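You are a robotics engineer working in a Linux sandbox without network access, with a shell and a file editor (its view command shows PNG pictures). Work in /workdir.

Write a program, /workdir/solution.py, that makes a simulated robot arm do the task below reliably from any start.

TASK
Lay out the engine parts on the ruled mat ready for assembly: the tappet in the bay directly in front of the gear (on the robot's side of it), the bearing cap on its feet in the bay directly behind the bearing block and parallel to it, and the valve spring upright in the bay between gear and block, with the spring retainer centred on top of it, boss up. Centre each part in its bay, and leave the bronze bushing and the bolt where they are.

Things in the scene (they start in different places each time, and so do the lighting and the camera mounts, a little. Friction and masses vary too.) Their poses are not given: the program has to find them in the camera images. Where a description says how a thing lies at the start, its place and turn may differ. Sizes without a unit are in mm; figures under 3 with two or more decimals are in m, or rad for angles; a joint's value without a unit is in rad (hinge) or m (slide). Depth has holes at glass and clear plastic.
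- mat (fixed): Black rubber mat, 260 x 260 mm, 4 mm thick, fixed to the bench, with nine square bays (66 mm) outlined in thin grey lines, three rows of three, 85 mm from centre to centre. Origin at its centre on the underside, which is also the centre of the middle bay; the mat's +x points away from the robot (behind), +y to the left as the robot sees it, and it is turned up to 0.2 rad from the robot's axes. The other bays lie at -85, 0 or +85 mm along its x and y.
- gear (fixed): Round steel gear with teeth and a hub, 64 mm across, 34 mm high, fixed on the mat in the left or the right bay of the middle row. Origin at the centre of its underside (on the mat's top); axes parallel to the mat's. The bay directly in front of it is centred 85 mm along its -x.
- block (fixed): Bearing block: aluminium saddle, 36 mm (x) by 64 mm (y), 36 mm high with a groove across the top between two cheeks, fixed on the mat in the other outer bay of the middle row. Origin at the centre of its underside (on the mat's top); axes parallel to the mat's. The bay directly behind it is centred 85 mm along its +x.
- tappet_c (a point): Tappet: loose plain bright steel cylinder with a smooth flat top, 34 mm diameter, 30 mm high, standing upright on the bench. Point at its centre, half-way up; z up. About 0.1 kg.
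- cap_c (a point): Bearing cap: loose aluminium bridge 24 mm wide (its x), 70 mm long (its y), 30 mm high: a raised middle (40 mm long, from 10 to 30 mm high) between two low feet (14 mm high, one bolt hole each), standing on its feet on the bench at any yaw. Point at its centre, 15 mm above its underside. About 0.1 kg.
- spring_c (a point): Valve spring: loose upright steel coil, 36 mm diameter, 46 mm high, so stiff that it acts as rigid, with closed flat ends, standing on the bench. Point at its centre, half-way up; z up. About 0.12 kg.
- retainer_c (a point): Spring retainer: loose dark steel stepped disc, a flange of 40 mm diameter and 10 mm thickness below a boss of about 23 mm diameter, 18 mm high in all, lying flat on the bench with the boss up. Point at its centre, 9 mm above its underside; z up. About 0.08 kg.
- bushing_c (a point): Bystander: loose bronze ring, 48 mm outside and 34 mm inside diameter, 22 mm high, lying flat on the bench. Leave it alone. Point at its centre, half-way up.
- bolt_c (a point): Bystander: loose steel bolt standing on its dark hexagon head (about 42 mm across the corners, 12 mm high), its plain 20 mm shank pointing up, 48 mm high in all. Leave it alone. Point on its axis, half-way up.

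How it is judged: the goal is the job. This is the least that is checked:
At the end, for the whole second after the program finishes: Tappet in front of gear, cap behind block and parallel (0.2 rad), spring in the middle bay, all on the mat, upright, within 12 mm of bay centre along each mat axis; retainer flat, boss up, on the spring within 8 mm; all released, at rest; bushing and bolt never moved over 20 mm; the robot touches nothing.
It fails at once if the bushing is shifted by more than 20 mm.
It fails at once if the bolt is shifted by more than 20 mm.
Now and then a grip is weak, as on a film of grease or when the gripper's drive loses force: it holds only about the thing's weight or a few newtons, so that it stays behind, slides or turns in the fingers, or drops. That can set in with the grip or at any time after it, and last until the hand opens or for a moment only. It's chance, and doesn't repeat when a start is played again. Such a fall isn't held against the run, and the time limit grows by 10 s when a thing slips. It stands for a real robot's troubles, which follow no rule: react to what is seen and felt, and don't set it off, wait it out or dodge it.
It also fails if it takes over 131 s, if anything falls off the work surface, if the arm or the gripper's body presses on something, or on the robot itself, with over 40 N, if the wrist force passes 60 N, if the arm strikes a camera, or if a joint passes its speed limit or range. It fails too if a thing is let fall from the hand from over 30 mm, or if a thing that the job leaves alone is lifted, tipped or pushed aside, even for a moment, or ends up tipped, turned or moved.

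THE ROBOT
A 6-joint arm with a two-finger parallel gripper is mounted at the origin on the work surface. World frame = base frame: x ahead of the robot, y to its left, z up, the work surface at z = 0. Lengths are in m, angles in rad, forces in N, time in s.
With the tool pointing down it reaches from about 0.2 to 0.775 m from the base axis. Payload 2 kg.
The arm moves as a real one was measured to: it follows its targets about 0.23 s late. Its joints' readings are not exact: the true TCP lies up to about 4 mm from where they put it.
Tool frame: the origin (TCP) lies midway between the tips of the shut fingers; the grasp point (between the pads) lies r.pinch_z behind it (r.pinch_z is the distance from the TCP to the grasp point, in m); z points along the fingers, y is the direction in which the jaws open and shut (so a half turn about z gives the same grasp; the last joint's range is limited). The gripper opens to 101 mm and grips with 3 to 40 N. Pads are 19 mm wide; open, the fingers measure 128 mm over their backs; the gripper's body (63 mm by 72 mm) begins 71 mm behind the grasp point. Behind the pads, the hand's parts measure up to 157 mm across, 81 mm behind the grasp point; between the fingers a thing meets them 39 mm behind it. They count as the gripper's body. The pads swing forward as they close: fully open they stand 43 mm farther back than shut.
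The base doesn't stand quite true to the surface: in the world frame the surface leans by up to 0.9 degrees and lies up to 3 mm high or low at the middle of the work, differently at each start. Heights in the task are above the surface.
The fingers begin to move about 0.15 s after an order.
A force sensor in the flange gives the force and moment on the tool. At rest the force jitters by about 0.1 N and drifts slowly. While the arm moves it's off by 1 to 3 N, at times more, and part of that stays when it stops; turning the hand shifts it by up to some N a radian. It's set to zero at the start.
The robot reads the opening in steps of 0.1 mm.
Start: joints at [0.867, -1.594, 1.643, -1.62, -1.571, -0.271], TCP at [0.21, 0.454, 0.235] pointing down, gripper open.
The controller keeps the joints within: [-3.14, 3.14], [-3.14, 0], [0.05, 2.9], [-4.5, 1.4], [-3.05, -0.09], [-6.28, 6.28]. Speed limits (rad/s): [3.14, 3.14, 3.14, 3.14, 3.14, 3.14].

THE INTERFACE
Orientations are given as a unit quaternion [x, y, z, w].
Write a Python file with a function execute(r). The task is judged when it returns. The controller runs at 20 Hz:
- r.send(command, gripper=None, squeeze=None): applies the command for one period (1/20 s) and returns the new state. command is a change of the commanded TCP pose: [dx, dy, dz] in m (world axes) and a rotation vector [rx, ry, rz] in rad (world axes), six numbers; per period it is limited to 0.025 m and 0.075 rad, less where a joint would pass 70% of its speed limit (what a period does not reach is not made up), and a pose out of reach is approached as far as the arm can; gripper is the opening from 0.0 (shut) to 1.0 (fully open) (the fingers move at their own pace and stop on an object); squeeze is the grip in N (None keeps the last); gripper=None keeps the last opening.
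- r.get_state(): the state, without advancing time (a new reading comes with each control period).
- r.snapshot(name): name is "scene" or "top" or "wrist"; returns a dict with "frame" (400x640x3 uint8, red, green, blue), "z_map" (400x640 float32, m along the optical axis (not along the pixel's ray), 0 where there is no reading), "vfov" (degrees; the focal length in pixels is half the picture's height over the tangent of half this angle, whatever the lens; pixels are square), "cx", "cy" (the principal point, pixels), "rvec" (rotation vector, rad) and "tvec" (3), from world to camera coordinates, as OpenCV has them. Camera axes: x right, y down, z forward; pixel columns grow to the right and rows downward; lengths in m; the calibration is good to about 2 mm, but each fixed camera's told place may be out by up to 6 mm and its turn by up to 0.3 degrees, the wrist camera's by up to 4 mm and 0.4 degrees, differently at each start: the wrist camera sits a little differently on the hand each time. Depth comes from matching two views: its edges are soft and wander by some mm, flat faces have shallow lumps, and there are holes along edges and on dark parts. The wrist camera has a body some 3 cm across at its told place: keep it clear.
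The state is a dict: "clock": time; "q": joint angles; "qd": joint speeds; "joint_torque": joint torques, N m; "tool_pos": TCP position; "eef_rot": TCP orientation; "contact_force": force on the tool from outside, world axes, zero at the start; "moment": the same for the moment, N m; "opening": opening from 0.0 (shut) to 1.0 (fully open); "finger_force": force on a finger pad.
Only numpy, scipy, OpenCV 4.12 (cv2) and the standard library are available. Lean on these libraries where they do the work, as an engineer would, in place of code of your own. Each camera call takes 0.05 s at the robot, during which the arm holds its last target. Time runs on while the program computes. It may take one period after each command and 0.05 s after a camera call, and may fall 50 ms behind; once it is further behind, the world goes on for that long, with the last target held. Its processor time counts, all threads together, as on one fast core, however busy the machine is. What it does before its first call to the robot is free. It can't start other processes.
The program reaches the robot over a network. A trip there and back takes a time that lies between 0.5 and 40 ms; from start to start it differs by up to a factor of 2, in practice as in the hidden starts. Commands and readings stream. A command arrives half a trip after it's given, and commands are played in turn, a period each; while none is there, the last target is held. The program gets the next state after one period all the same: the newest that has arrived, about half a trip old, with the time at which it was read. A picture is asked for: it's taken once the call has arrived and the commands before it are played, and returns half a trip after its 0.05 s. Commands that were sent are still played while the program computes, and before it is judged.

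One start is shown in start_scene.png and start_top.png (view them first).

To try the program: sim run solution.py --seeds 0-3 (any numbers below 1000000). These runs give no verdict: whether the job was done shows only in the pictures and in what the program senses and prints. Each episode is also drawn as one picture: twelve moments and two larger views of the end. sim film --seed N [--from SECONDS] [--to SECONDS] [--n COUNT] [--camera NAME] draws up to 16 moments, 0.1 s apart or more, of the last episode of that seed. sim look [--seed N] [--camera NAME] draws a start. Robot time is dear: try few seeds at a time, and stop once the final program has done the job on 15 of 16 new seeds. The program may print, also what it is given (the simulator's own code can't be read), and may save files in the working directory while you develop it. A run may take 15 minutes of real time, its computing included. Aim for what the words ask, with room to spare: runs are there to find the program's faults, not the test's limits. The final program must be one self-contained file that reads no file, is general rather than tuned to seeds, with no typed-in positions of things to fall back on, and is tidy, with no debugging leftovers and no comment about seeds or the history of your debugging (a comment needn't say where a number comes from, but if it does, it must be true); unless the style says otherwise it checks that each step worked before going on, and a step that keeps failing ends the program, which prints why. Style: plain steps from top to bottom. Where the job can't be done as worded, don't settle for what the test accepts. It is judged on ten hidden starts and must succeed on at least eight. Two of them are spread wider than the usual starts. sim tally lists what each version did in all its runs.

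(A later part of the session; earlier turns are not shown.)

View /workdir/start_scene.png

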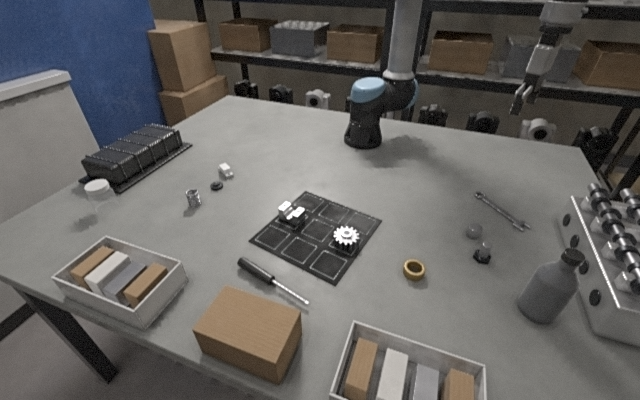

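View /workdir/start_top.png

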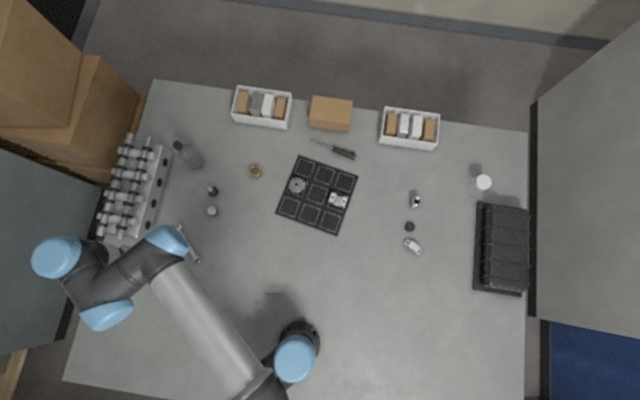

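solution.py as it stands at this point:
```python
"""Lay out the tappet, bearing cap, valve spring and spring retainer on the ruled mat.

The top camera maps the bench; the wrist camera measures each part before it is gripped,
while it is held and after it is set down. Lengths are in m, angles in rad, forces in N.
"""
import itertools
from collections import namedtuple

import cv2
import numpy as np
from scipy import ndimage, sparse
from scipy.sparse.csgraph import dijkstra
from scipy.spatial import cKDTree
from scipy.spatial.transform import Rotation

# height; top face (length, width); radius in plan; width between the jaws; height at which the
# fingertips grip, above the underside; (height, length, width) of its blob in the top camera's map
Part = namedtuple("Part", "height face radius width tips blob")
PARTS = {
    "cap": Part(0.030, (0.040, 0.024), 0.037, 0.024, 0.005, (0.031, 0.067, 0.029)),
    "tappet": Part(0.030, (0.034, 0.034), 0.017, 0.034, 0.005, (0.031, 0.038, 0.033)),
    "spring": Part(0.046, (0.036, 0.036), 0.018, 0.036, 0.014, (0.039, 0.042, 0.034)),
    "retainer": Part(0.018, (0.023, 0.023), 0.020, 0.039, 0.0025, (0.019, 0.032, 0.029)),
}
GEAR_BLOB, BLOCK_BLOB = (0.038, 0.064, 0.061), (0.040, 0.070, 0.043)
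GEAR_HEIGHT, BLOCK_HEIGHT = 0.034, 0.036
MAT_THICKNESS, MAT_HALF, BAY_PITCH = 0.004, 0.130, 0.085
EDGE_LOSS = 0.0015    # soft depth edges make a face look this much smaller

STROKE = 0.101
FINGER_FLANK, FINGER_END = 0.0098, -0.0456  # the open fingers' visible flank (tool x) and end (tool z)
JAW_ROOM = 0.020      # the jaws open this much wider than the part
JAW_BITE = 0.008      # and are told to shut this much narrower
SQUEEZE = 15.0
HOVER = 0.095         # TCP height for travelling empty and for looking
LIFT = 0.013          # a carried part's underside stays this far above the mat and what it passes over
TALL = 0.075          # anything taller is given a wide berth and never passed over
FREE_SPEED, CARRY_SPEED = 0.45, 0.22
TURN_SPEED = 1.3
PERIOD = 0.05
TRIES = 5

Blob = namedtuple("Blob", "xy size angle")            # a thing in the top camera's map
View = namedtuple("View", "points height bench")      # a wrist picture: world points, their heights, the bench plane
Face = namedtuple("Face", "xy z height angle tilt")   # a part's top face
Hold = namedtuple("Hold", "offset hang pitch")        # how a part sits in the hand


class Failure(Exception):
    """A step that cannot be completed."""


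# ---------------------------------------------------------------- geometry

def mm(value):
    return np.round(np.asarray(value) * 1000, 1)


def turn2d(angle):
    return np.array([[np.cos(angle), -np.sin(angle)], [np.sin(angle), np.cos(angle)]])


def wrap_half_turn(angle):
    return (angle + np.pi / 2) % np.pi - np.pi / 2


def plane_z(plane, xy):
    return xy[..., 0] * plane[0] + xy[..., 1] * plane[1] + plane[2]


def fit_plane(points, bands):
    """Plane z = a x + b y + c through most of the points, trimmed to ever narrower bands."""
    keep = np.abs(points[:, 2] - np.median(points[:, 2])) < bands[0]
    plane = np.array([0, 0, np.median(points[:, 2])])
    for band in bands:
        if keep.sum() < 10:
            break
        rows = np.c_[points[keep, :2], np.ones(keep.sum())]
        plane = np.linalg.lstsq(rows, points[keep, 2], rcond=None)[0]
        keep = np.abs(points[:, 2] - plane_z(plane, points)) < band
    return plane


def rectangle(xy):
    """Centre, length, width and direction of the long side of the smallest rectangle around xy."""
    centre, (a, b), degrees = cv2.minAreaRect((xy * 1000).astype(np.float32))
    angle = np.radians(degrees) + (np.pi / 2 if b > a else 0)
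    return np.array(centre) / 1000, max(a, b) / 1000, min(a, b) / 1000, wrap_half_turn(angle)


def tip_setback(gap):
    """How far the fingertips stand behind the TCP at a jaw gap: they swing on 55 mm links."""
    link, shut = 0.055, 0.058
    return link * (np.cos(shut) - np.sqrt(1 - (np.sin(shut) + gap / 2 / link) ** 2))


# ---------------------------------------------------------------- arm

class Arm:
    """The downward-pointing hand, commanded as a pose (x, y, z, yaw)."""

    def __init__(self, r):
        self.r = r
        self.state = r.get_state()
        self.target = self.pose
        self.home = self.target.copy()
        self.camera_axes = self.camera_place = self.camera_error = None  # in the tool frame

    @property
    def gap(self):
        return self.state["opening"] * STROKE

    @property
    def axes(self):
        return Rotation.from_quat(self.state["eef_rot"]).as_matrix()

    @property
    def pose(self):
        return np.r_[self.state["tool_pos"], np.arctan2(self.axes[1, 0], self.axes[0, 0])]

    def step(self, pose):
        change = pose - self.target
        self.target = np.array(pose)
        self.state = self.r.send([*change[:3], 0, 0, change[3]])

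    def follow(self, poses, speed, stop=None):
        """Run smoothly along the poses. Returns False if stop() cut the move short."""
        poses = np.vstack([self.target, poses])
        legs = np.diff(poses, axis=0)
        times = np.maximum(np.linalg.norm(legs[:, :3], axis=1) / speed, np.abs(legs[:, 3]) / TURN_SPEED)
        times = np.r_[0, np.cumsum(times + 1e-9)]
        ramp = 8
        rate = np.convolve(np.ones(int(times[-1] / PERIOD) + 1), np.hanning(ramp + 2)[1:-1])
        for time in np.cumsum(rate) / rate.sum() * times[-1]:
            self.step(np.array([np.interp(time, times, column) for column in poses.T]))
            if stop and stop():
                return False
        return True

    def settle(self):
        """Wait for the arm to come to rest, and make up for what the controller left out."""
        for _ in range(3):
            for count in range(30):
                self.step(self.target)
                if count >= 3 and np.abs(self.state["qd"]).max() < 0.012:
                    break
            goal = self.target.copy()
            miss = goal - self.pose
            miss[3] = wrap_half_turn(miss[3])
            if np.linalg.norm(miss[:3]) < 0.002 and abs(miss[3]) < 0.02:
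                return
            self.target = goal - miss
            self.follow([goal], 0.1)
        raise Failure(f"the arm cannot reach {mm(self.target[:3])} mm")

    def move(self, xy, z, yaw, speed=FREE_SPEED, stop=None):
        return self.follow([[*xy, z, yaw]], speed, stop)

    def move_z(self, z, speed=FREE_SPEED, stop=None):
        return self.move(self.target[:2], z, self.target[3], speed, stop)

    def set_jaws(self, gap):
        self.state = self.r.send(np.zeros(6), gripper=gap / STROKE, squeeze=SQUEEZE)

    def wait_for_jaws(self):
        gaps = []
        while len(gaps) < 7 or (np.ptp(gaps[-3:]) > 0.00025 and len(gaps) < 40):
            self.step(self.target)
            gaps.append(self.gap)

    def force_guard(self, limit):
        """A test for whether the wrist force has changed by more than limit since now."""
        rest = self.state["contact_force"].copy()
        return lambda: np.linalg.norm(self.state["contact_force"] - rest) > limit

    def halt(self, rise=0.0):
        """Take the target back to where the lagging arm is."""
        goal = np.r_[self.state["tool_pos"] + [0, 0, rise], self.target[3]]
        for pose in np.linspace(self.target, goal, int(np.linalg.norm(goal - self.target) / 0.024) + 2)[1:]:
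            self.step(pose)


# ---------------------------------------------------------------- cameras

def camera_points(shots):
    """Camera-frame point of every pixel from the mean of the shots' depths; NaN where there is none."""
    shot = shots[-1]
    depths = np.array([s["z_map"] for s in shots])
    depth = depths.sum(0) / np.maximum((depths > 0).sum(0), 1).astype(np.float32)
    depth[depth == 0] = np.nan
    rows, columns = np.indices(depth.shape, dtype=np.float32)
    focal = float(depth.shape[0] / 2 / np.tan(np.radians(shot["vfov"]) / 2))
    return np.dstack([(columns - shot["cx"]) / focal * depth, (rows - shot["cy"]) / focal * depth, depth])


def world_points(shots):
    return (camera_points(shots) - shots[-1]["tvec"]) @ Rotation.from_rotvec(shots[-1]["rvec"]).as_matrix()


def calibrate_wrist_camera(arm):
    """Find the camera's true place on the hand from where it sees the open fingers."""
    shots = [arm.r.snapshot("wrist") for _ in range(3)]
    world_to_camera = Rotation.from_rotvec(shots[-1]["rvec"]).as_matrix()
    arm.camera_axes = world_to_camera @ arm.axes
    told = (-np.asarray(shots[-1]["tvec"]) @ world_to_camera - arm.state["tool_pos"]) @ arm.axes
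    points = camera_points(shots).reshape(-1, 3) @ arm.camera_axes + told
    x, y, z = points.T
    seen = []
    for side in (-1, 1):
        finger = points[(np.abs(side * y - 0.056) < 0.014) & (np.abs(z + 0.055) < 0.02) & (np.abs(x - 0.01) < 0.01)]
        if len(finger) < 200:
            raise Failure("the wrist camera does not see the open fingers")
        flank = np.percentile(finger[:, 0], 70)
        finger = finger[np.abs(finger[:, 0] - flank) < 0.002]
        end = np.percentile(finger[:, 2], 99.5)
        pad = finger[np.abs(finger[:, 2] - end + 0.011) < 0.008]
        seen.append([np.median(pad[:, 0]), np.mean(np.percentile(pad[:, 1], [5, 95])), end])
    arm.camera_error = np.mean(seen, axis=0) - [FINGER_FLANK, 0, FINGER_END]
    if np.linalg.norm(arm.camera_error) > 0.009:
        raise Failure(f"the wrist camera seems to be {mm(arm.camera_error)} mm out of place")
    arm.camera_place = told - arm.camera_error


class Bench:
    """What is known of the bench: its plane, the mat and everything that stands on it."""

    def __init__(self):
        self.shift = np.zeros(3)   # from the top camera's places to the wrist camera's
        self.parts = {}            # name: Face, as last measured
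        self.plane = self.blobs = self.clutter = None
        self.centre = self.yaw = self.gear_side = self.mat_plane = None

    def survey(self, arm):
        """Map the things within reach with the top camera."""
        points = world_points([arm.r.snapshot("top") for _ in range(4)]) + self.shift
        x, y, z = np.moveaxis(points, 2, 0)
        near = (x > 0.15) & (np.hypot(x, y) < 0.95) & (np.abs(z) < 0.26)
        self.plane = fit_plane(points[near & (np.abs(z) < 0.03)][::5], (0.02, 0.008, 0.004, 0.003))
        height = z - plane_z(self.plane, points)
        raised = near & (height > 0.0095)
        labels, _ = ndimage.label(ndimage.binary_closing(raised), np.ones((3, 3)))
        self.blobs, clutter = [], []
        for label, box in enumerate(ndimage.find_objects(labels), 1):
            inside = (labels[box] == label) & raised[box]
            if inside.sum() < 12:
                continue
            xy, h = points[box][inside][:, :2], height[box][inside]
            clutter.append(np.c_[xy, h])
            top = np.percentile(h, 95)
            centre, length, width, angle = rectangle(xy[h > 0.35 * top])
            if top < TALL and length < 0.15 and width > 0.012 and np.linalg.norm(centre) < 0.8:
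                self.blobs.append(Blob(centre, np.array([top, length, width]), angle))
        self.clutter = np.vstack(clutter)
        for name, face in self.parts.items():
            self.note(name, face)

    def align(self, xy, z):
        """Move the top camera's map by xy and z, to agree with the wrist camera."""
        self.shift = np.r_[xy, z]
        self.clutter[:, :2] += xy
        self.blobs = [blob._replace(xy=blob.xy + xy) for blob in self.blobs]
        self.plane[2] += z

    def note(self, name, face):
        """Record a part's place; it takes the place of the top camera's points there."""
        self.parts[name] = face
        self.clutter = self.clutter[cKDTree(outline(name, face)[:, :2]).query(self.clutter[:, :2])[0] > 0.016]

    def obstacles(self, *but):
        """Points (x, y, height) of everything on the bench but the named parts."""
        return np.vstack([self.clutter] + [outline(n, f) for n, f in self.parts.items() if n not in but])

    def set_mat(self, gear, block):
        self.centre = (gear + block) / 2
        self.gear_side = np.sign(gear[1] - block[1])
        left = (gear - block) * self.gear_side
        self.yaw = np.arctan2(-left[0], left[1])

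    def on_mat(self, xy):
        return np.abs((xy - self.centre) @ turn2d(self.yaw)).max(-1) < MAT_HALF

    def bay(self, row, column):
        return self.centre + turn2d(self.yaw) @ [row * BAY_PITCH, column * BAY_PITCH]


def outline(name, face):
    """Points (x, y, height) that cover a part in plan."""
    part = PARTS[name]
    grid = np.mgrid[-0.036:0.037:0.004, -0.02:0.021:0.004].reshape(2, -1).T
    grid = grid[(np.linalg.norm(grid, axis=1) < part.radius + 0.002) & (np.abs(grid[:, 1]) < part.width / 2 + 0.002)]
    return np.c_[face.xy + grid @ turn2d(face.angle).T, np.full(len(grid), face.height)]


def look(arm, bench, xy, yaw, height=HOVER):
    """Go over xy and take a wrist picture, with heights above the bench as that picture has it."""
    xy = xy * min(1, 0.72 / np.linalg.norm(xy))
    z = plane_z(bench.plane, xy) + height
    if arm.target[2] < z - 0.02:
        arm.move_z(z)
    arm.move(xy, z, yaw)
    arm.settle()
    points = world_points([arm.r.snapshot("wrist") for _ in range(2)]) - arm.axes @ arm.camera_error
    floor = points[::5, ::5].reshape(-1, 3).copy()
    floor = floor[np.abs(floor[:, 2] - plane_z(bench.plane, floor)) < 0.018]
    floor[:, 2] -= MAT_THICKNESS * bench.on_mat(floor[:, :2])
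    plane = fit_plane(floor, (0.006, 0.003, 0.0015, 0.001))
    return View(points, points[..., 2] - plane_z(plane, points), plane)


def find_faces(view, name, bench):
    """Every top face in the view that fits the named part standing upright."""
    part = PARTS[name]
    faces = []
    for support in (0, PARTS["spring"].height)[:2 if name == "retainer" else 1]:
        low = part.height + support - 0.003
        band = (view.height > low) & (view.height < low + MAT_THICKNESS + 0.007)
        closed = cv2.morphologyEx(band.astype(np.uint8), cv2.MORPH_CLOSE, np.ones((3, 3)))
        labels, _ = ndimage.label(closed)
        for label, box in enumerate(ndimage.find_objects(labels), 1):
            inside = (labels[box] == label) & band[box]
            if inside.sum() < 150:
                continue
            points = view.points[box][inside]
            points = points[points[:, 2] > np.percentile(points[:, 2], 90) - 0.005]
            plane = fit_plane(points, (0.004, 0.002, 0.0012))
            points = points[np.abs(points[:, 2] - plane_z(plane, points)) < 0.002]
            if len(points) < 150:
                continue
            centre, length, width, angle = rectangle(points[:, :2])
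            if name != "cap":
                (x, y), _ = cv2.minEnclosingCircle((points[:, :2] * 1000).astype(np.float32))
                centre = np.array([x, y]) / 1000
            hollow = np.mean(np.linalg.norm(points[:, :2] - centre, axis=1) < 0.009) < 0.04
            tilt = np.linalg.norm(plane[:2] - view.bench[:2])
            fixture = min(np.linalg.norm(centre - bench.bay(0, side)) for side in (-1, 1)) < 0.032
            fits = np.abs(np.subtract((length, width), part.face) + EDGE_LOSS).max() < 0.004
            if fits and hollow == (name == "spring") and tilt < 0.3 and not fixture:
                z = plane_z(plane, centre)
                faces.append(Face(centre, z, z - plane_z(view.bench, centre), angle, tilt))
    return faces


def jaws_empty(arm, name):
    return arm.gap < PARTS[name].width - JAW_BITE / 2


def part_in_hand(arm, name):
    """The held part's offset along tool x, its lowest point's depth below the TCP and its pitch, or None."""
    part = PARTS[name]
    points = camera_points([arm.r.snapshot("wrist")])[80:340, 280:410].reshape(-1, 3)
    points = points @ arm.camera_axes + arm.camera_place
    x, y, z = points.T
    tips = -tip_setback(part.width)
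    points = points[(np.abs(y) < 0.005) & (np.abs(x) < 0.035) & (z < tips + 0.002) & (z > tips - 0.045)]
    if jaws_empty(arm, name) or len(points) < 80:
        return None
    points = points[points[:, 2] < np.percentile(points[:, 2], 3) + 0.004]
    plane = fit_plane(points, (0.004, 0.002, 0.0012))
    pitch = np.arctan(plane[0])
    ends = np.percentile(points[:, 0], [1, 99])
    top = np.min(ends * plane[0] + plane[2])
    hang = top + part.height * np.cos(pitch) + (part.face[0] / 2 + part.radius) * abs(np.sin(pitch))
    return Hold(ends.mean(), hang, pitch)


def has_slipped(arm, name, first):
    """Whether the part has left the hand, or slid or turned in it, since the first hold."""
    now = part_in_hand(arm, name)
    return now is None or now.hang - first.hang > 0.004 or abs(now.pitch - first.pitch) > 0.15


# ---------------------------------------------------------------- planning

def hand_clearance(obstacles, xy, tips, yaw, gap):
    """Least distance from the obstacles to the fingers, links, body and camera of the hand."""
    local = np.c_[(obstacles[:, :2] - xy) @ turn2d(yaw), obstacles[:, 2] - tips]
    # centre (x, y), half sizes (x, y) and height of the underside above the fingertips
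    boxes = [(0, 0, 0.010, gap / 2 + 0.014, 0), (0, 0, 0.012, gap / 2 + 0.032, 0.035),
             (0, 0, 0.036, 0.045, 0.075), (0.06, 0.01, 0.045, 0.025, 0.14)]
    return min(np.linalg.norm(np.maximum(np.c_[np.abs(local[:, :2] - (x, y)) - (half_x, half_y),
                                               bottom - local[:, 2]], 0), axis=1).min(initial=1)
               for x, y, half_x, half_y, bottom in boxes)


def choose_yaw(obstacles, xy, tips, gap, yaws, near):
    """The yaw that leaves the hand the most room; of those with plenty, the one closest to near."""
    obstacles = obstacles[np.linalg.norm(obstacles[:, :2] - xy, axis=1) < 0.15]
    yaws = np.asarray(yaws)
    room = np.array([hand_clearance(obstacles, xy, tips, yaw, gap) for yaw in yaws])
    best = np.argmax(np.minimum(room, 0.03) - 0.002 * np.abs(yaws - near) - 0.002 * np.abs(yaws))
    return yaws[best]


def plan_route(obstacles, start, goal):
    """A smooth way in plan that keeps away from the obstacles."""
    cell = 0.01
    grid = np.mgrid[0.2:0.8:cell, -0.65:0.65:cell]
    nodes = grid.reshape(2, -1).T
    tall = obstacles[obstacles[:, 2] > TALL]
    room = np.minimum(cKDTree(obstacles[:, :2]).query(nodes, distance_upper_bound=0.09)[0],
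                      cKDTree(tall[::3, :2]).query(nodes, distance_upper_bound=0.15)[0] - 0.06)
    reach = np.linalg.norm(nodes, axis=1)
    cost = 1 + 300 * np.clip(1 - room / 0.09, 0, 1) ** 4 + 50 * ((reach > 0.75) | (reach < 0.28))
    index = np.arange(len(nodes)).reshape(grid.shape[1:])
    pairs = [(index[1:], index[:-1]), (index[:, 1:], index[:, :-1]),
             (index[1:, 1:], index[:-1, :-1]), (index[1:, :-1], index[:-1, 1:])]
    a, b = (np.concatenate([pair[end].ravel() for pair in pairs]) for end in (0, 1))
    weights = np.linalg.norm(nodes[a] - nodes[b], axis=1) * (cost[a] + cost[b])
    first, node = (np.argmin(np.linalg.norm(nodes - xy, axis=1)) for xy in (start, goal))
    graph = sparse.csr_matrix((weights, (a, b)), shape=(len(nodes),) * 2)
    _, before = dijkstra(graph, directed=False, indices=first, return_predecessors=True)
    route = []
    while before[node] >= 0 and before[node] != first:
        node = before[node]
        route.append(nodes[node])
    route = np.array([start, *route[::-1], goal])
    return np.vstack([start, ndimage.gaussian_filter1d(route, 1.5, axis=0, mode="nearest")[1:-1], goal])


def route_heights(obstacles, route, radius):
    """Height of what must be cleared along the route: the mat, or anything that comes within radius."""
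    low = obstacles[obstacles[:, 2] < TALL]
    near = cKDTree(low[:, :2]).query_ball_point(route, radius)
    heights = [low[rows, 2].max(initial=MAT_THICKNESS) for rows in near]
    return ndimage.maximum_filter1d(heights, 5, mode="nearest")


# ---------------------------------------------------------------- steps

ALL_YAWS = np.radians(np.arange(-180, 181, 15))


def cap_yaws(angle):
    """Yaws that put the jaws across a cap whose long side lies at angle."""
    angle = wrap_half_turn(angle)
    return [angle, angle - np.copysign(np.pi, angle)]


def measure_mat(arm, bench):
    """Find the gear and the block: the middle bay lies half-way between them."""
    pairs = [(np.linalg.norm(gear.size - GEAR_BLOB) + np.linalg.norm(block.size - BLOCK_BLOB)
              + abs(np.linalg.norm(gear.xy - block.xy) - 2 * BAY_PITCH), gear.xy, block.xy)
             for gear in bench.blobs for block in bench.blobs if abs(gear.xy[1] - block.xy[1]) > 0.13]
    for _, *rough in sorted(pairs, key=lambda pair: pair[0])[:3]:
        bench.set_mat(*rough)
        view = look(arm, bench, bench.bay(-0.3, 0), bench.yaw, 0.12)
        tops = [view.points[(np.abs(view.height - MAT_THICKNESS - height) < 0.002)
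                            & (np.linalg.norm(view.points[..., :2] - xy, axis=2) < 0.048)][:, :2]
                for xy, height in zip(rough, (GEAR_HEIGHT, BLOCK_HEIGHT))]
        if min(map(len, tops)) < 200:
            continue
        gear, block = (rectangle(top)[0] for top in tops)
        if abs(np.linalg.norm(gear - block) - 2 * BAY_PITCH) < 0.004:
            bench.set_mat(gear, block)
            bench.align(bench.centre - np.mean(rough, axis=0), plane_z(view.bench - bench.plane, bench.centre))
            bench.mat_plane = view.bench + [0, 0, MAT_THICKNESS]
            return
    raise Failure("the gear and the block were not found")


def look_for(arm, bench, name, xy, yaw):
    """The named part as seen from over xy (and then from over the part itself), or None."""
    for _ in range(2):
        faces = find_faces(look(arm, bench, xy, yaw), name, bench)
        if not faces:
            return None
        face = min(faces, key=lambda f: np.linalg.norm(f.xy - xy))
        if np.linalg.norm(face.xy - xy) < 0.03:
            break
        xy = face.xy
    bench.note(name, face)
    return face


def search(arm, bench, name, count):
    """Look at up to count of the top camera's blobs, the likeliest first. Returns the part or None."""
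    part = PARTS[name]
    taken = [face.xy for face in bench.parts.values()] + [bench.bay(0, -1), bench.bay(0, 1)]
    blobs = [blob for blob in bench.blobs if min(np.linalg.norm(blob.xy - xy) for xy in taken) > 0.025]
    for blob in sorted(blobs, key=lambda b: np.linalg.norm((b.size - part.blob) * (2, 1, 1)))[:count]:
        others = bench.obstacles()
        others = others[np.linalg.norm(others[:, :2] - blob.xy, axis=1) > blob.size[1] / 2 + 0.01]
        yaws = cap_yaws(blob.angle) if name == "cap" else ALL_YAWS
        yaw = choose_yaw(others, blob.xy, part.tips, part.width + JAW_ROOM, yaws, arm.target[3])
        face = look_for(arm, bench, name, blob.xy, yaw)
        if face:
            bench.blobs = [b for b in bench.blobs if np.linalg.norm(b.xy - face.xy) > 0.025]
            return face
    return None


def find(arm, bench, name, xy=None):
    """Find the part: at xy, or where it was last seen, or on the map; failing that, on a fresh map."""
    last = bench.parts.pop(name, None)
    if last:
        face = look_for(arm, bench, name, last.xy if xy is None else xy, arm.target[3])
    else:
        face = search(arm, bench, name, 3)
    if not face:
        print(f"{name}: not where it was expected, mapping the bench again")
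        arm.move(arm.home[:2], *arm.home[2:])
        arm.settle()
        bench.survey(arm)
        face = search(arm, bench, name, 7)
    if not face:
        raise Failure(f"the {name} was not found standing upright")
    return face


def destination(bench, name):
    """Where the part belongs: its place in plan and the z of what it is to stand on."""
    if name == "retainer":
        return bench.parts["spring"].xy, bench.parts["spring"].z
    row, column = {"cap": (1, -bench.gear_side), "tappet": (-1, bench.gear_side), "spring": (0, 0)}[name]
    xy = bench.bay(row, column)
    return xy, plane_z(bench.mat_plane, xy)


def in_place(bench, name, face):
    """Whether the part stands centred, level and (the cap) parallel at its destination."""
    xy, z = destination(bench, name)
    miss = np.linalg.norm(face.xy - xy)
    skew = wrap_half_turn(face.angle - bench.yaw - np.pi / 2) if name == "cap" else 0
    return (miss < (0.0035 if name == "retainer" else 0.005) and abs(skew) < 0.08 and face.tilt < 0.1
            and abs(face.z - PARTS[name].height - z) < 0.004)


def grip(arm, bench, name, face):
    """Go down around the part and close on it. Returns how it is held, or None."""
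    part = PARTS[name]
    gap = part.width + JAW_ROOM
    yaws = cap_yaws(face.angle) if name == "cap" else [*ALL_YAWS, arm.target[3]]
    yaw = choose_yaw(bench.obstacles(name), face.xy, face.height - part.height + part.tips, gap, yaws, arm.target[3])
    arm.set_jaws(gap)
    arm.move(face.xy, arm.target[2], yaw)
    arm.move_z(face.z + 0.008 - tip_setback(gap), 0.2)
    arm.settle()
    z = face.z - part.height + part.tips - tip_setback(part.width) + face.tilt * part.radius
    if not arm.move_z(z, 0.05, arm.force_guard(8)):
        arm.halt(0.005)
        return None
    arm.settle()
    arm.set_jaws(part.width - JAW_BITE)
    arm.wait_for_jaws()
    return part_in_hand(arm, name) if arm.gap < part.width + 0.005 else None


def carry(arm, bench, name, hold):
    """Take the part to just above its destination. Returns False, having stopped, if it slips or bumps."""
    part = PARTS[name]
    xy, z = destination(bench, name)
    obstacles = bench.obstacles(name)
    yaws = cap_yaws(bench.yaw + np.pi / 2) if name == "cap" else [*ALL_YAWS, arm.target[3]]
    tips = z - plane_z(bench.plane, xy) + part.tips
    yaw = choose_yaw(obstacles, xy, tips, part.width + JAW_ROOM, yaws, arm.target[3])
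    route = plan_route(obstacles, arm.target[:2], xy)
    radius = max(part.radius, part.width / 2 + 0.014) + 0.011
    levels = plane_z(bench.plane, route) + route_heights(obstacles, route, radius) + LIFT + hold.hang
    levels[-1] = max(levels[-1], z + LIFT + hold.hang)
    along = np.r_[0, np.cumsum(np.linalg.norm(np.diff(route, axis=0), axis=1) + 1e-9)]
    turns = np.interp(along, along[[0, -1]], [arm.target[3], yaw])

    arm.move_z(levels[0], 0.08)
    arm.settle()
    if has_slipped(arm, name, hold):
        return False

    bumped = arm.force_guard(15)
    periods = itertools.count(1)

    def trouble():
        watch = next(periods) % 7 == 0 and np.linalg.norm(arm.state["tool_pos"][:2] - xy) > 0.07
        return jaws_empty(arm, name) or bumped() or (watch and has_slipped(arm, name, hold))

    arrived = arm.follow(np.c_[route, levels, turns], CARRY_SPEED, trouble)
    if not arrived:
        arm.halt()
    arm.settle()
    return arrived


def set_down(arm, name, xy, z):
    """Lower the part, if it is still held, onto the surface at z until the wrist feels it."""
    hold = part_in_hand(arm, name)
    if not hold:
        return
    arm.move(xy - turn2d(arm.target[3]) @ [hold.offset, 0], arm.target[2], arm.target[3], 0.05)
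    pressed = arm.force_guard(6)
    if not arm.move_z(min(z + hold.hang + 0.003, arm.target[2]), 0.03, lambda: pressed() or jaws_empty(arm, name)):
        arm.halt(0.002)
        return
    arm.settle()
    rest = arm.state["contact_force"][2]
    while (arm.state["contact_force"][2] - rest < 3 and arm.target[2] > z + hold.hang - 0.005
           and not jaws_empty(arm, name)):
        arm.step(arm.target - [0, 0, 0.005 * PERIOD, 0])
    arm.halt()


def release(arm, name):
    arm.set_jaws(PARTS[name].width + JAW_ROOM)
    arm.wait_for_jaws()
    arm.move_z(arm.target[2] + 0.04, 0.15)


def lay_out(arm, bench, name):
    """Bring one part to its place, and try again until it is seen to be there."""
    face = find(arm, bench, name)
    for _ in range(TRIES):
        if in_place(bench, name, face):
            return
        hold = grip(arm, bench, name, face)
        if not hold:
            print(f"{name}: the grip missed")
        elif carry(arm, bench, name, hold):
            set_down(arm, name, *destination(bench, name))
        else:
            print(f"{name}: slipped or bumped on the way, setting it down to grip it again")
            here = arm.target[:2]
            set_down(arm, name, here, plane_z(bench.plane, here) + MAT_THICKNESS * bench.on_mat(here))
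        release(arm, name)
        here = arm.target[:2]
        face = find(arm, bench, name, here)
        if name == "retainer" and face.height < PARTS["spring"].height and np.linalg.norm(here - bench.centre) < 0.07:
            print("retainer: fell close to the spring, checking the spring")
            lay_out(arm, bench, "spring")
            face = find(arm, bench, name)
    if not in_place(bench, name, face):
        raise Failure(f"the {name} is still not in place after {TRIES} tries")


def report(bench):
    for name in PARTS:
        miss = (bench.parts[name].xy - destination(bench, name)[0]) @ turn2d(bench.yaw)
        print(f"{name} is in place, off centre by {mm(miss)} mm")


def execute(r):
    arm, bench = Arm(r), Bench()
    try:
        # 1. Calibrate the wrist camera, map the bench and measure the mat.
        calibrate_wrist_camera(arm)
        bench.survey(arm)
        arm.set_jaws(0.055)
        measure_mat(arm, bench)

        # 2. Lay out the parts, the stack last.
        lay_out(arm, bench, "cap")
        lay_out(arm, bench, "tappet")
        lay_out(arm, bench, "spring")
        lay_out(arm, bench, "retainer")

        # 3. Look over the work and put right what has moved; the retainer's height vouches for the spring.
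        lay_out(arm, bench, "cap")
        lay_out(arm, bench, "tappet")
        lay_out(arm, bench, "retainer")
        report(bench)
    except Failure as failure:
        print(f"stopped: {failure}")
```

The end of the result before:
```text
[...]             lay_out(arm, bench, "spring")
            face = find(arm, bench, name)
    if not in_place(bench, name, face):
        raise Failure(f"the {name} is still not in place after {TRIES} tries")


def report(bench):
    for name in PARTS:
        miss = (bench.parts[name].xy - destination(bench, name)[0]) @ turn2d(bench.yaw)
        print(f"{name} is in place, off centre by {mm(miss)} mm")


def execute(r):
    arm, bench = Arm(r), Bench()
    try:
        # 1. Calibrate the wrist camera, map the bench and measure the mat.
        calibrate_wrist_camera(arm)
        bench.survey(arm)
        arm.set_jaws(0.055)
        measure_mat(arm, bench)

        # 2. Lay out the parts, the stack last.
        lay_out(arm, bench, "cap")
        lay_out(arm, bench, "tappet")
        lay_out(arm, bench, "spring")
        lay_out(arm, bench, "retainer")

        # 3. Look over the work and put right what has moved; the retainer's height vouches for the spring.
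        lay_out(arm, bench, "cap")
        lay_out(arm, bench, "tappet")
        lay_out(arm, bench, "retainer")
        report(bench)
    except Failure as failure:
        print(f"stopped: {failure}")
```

```bash
cd /workdir; python3 - <<'E'
s=open('solution.py').read()
def rep(a,b):
    global s
    assert s.count(a)==1,(s.count(a),a); s=s.replace(a,b)
rep('''    for _ in range(TRIES):
        if in_place(bench, name, face):
            return
''','''    for attempt in range(TRIES):
        if in_place(bench, name, face):
            return
        if attempt:
            print(f"{name}: {mm(np.linalg.norm(face.xy - destination(bench, name)[0]))} mm off, trying again")
''')
rep('''    if not hold:
        return
    arm.move(xy''','''    if not hold:
        print(f"{name}: no longer in the hand")
        return
    arm.move(xy''')
rep("slipped or bumped on the way, setting it down to grip it again","slipped or bumped on the way")
rep('''    for support in (0, PARTS["spring"].height)[:2 if name == "retainer" else 1]:
''','''    supports = [0, PARTS["spring"].height] if name == "retainer" else [0]
    for support in supports:
''')
rep('''    def obstacles(self, *but):
        """Points (x, y, height) of everything on the bench but the named parts."""''','''    def obstacles(self, but=None):
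        """Points (x, y, height) of everything on the bench but the named part."""''')
rep("if n not in but","if n != but")
open('solution.py','w').write(s)
E
sed -i 's/uniform(.015, .06)/uniform(.055, .075)/; s/calls\[name\] == 2/calls[name] == 99/' inj2.txt; cat solution.py inj2.txt > inj.py; sim run inj.py --seeds 14-16
```

```text
seed 14: ran (74.34 s)
  peaks (forces smoothed over 0.04 s; joint_speed as a share of its limit): {'wrist_N': 18.23, 'joint_speed': 0.59}
  printed:
    INJECT 60.125 55.8 [619.9  19.5  59.8]
    retainer: no longer in the hand
    retainer: not where it was expected, mapping the bench again
    stopped: the retainer was not found standing upright
    pic 52
seed 15: ran (73.83 s, 0.06 s of it while the program computed)
  peaks (forces smoothed over 0.04 s; joint_speed as a share of its limit): {'wrist_N': 14.79, 'joint_speed': 0.61}
  printed:
    INJECT 57.45 66.2 [591.  -27.8  54. ]
    retainer: no longer in the hand
    retainer: not where it was expected, mapping the bench again
    stopped: the retainer was not found standing upright
    pic 119
seed 16: ran (68.65 s, 0.17 s of it while the program computed)
  peaks (forces smoothed over 0.04 s; joint_speed as a share of its limit): {'wrist_N': 13.73, 'joint_speed': 0.33}
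  printed:
    INJECT 57.3 73.0 [584.6  59.5  55.8]
    retainer: no longer in the hand
    retainer: not where it was expected, mapping the bench again
    stopped: the retainer was not found standing upright
    pic 561
seed 14 drawn, picture: /workdir/pics/film_28_14.png
seed 15 drawn, picture: /workdir/pics/film_28_15.png
seed 16 drawn, picture: /workdir/pics/film_28_16.png
3 run
```

```bash
cd /workdir; python3 -c "
import cv2,numpy as np
cv2.imwrite('m.png',np.vstack([np.hstack([cv2.resize(cv2.imread(f'd/end_{p}.png'),(720,450)),cv2.imread(f'pics/film_28_{s}.png')[675:1125,600:]]) for p,s in((52,14),(119,15),(561,16))]))"; sim film --seed 15 --from 57.4 --to 59.2 --n 12 --camera wrist
```

View /workdir/m.png

```text
picture: /workdir/pics/part_0_15.png
```

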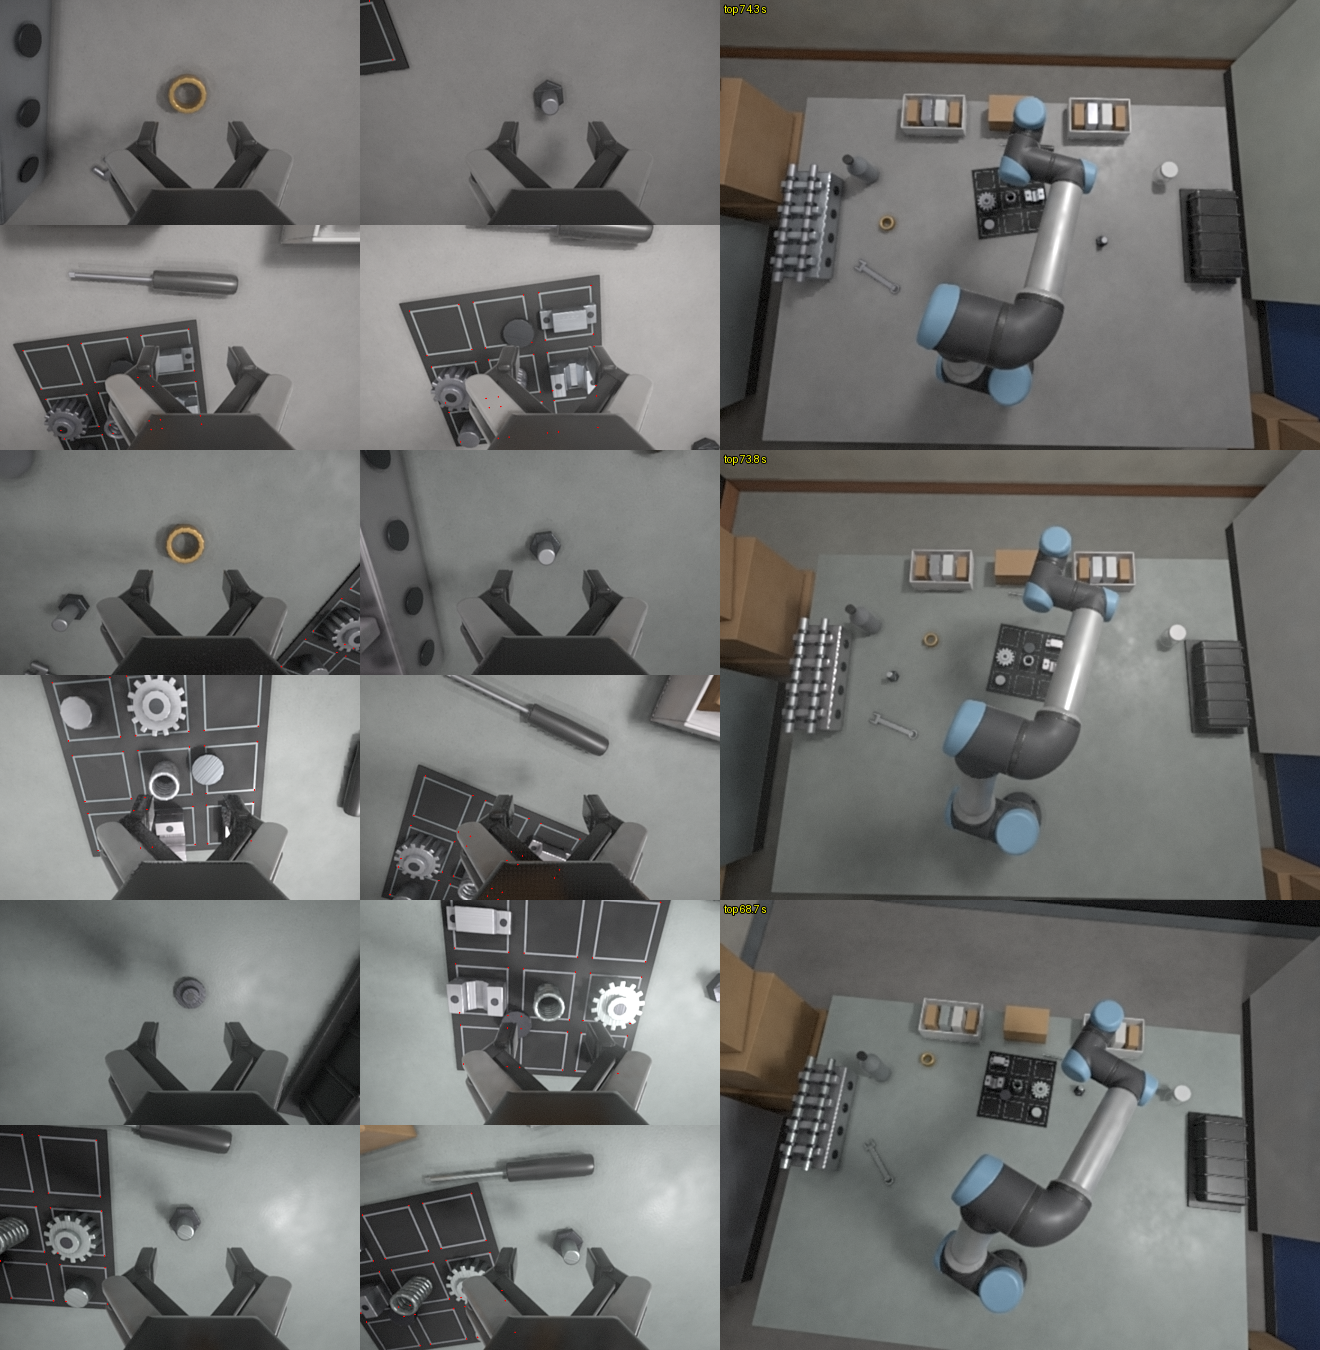

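```bash
cd /workdir; python3 - <<'E'
s=open('solution.py').read()
def between(a,b,new):
    global s
    i=s.index(a); j=s.index(b,i); s=s[:i]+new+s[j:]
between('def route_heights','# ---------------------------------------------------------------- steps','''def route_heights(obstacles, route, radius):
    """Height to be cleared along the route: the mat's, or where things come within radius, the highest one's."""
    low = obstacles[obstacles[:, 2] < TALL]
    near = cKDTree(low[:, :2]).query_ball_point(route, radius)
    heights = np.array([low[rows, 2].max(initial=MAT_THICKNESS) for rows in near])
    tight = ndimage.binary_dilation(heights > MAT_THICKNESS)
    return np.where(tight, heights.max(), MAT_THICKNESS)


''')
between('    levels = plane_z(bench.plane, route)','def set_down','''    heights = route_heights(obstacles, route, radius)
    along = np.r_[0, np.cumsum(np.linalg.norm(np.diff(route, axis=0), axis=1) + 1e-9)]
    poses = np.c_[route, plane_z(bench.plane, route) + heights + LIFT + hold.hang,
                  np.interp(along, along[[0, -1]], [arm.target[3], yaw])]
    bumped = arm.force_guard(15)
    periods = itertools.count(1)

    def trouble():
        watch = next(periods) % 7 == 0 and np.linalg.norm(arm.state["tool_pos"][:2] - xy) > 0.07
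        return jaws_empty(arm, name) or bumped() or (watch and has_slipped(arm, name, hold))

    # Change height only on the spot, clear of everything, and check the hold before each level leg.
    for leg in np.split(poses, np.flatnonzero(np.diff(heights)) + 1):
        arm.move_z(leg[0, 2], 0.08)
        arm.settle()
        if has_slipped(arm, name, hold):
            return False
        if not arm.follow(leg, CARRY_SPEED, trouble):
            arm.halt()
            arm.settle()
            return False
        arm.settle()
    return True


''')
open('solution.py','w').write(s)
E
sed -i 's/np.linalg.norm(st\[.tool_pos.\]\[:2\] - W.bench.centre) < s.d/st["tool_pos"][2] > s.d/; s/uniform(.055, .075)/uniform(.04, .055)/' inj2.txt; cat solution.py inj2.txt > inj.py; sim run inj.py --seeds 14-15
```

```text
seed 14: ran (86.81 s, 0.17 s of it while the program computed)
  peaks (forces smoothed over 0.04 s; joint_speed as a share of its limit): {'wrist_N': 15.72, 'joint_speed': 0.59}
  printed:
    tappet: slipped or bumped on the way
    tappet: 354.0 mm off, trying again
    INJECT 66.2333 49.7 [500.6 -22.1  52.6]
    retainer: slipped or bumped on the way
    retainer: no longer in the hand
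    retainer: 76.7 mm off, trying again
    cap is in place, off centre by [ 0.5 -0.2] mm
    tappet is in place, off centre by [0.2 0.6] mm
    spring is in place, off centre by [-0.4 -0.3] mm
    retainer is in place, off centre by [ 0.2 -0.1] mm
    pic 724
seed 15: ran (93.38 s, 0.12 s of it while the program computed)
  peaks (forces smoothed over 0.04 s; joint_speed as a share of its limit): {'wrist_N': 18.11, 'joint_speed': 0.37}
  printed:
    spring: slipped or bumped on the way
    spring: 440.4 mm off, trying again
    retainer: slipped or bumped on the way
    retainer: no longer in the hand
    retainer: 365.5 mm off, trying again
    INJECT 73.975 40.9 [600.  -26.3  41. ]
    retainer: slipped or bumped on the way
    retainer: no longer in the hand
    retainer: 74.1 mm off, trying again
    cap is in place, off centre by [-0.2 -0. ] mm
    tappet is in place, off centre by [-0.7  0.3] mm
    spring is in place, off centre by [-0.6 -0.7] mm
    retainer is in place, off centre by [-0.1 -0.4] mm
    pic 192
seed 14 drawn, picture: /workdir/pics/film_30_14.png
seed 15 drawn, picture: /workdir/pics/film_30_15.png
2 run
```

```bash
cd /workdir; python3 - <<'E'
s=open('solution.py').read()
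def rep(a,b):
    global s
    assert s.count(a)==1,(s.count(a),a); s=s.replace(a,b)
def between(a,b,new):
    global s
    i=s.index(a); j=s.index(b,i); s=s[:i]+new+s[j:]
between('def has_slipped','# ---------------------------------------------------------------- planning','''def slip(arm, name, first):
    """In words, how the part has slipped since the first hold; None if it has not."""
    now = part_in_hand(arm, name)
    if now is None:
        return "slipped out of the hand"
    if now.hang - first.hang > 0.004 or abs(now.pitch - first.pitch) > 0.15:
        return f"slid {mm(now.hang - first.hang)} mm and turned {now.pitch - first.pitch:.2f} rad in the hand"
    return None


''')
between('    bumped = arm.force_guard(15)','def set_down','''
    # Change height only on the spot, clear of everything, and check the hold before each level leg.
    for leg in np.split(poses, np.flatnonzero(np.diff(heights)) + 1):
        arm.move_z(leg[0, 2], 0.08)
        arm.settle()
        trouble = slip(arm, name, hold) or arm.follow(leg, CARRY_SPEED, carry_guard(arm, name, hold, xy))
        if trouble:
            arm.halt()
            arm.settle()
            return trouble
        arm.settle()
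    return None


''')
rep('''def carry(arm, bench, name, hold):
    """Take the part to just above its destination. Returns False, having stopped, if it slips or bumps."""''','''def carry_guard(arm, name, hold, goal):
    """A test for trouble on the way: by the jaws, the wrist force and, until near the goal, a regular picture."""
    bumped = arm.force_guard(15)
    periods = itertools.count(1)

    def trouble():
        if jaws_empty(arm, name):
            return "dropped on the way"
        if bumped():
            return "bumped into something"
        if next(periods) % 7 == 0 and np.linalg.norm(arm.state["tool_pos"][:2] - goal) > 0.07:
            return slip(arm, name, hold)
        return None

    return trouble


def carry(arm, bench, name, hold):
    """Take the part to just above its destination. Returns None, or the trouble that made it stop."""''')
rep('''Returns False if stop() cut the move short."""''','''If stop() cuts the move short, returns what it said."""''')
rep('''            if stop and stop():
                return False
        return True
''','''            reason = stop() if stop else None
            if reason:
                return reason
        return None
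''')
rep("if not arm.move_z(z, 0.05,","if arm.move_z(z, 0.05,")
rep("if not arm.move_z(min(z","if arm.move_z(min(z")
rep('''        elif carry(arm, bench, name, hold):
            set_down(arm, name, *destination(bench, name))
        else:
            print(f"{name}: slipped or bumped on the way")
            here = arm.target[:2]
            set_down(arm, name, here, plane_z(bench.plane, here) + MAT_THICKNESS * bench.on_mat(here))
''','''        elif trouble := carry(arm, bench, name, hold):
            print(f"{name}: {trouble}")
            here = arm.target[:2]
            set_down(arm, name, here, plane_z(bench.plane, here) + MAT_THICKNESS * bench.on_mat(here))
        else:
            set_down(arm, name, *destination(bench, name))
''')
open('solution.py','w').write(s)
E
sim run solution.py --seeds 100-103
```

```text
seed 100: ran (71.03 s)
  peaks (forces smoothed over 0.04 s; joint_speed as a share of its limit): {'wrist_N': 11.68, 'joint_speed': 0.48}
  printed:
    cap is in place, off centre by [ 0.8 -0.1] mm
    tappet is in place, off centre by [0.3 0.5] mm
    spring is in place, off centre by [1.3 0.4] mm
    retainer is in place, off centre by [-0.1 -0.3] mm
seed 101: ran (79.45 s)
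  peaks (forces smoothed over 0.04 s; joint_speed as a share of its limit): {'wrist_N': 15.9, 'joint_speed': 0.35}
  printed:
    spring: 5.2 mm off, trying again
    cap is in place, off centre by [-0.3 -0.2] mm
    tappet is in place, off centre by [-0.4 -0.1] mm
    spring is in place, off centre by [-0.4 -0.8] mm
    retainer is in place, off centre by [0.3 0.2] mm
seed 102: ran (67.89 s)
  peaks (forces smoothed over 0.04 s; joint_speed as a share of its limit): {'wrist_N': 16.64, 'joint_speed': 0.61}
  printed:
    cap is in place, off centre by [ 0.3 -0.5] mm
    tappet is in place, off centre by [ 0.2 -0.8] mm
    spring is in place, off centre by [ 0.3 -0.5] mm
    retainer is in place, off centre by [ 0.5 -0.3] mm
seed 103: ran (74.33 s)
  peaks (forces smoothed over 0.04 s; joint_speed as a share of its limit): {'wrist_N': 25.57, 'joint_speed': 0.38}
  printed:
    cap is in place, off centre by [-0.  -0.4] mm
    tappet is in place, off centre by [-0.7 -0.1] mm
    spring is in place, off centre by [-0.2 -0.5] mm
    retainer is in place, off centre by [-0.1 -0.5] mm
seed 100 drawn, picture: /workdir/pics/film_34_100.png
seed 101 drawn, picture: /workdir/pics/film_34_101.png
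seed 102 drawn, picture: /workdir/pics/film_34_102.png
seed 103 drawn, picture: /workdir/pics/film_34_103.png
4 run
```

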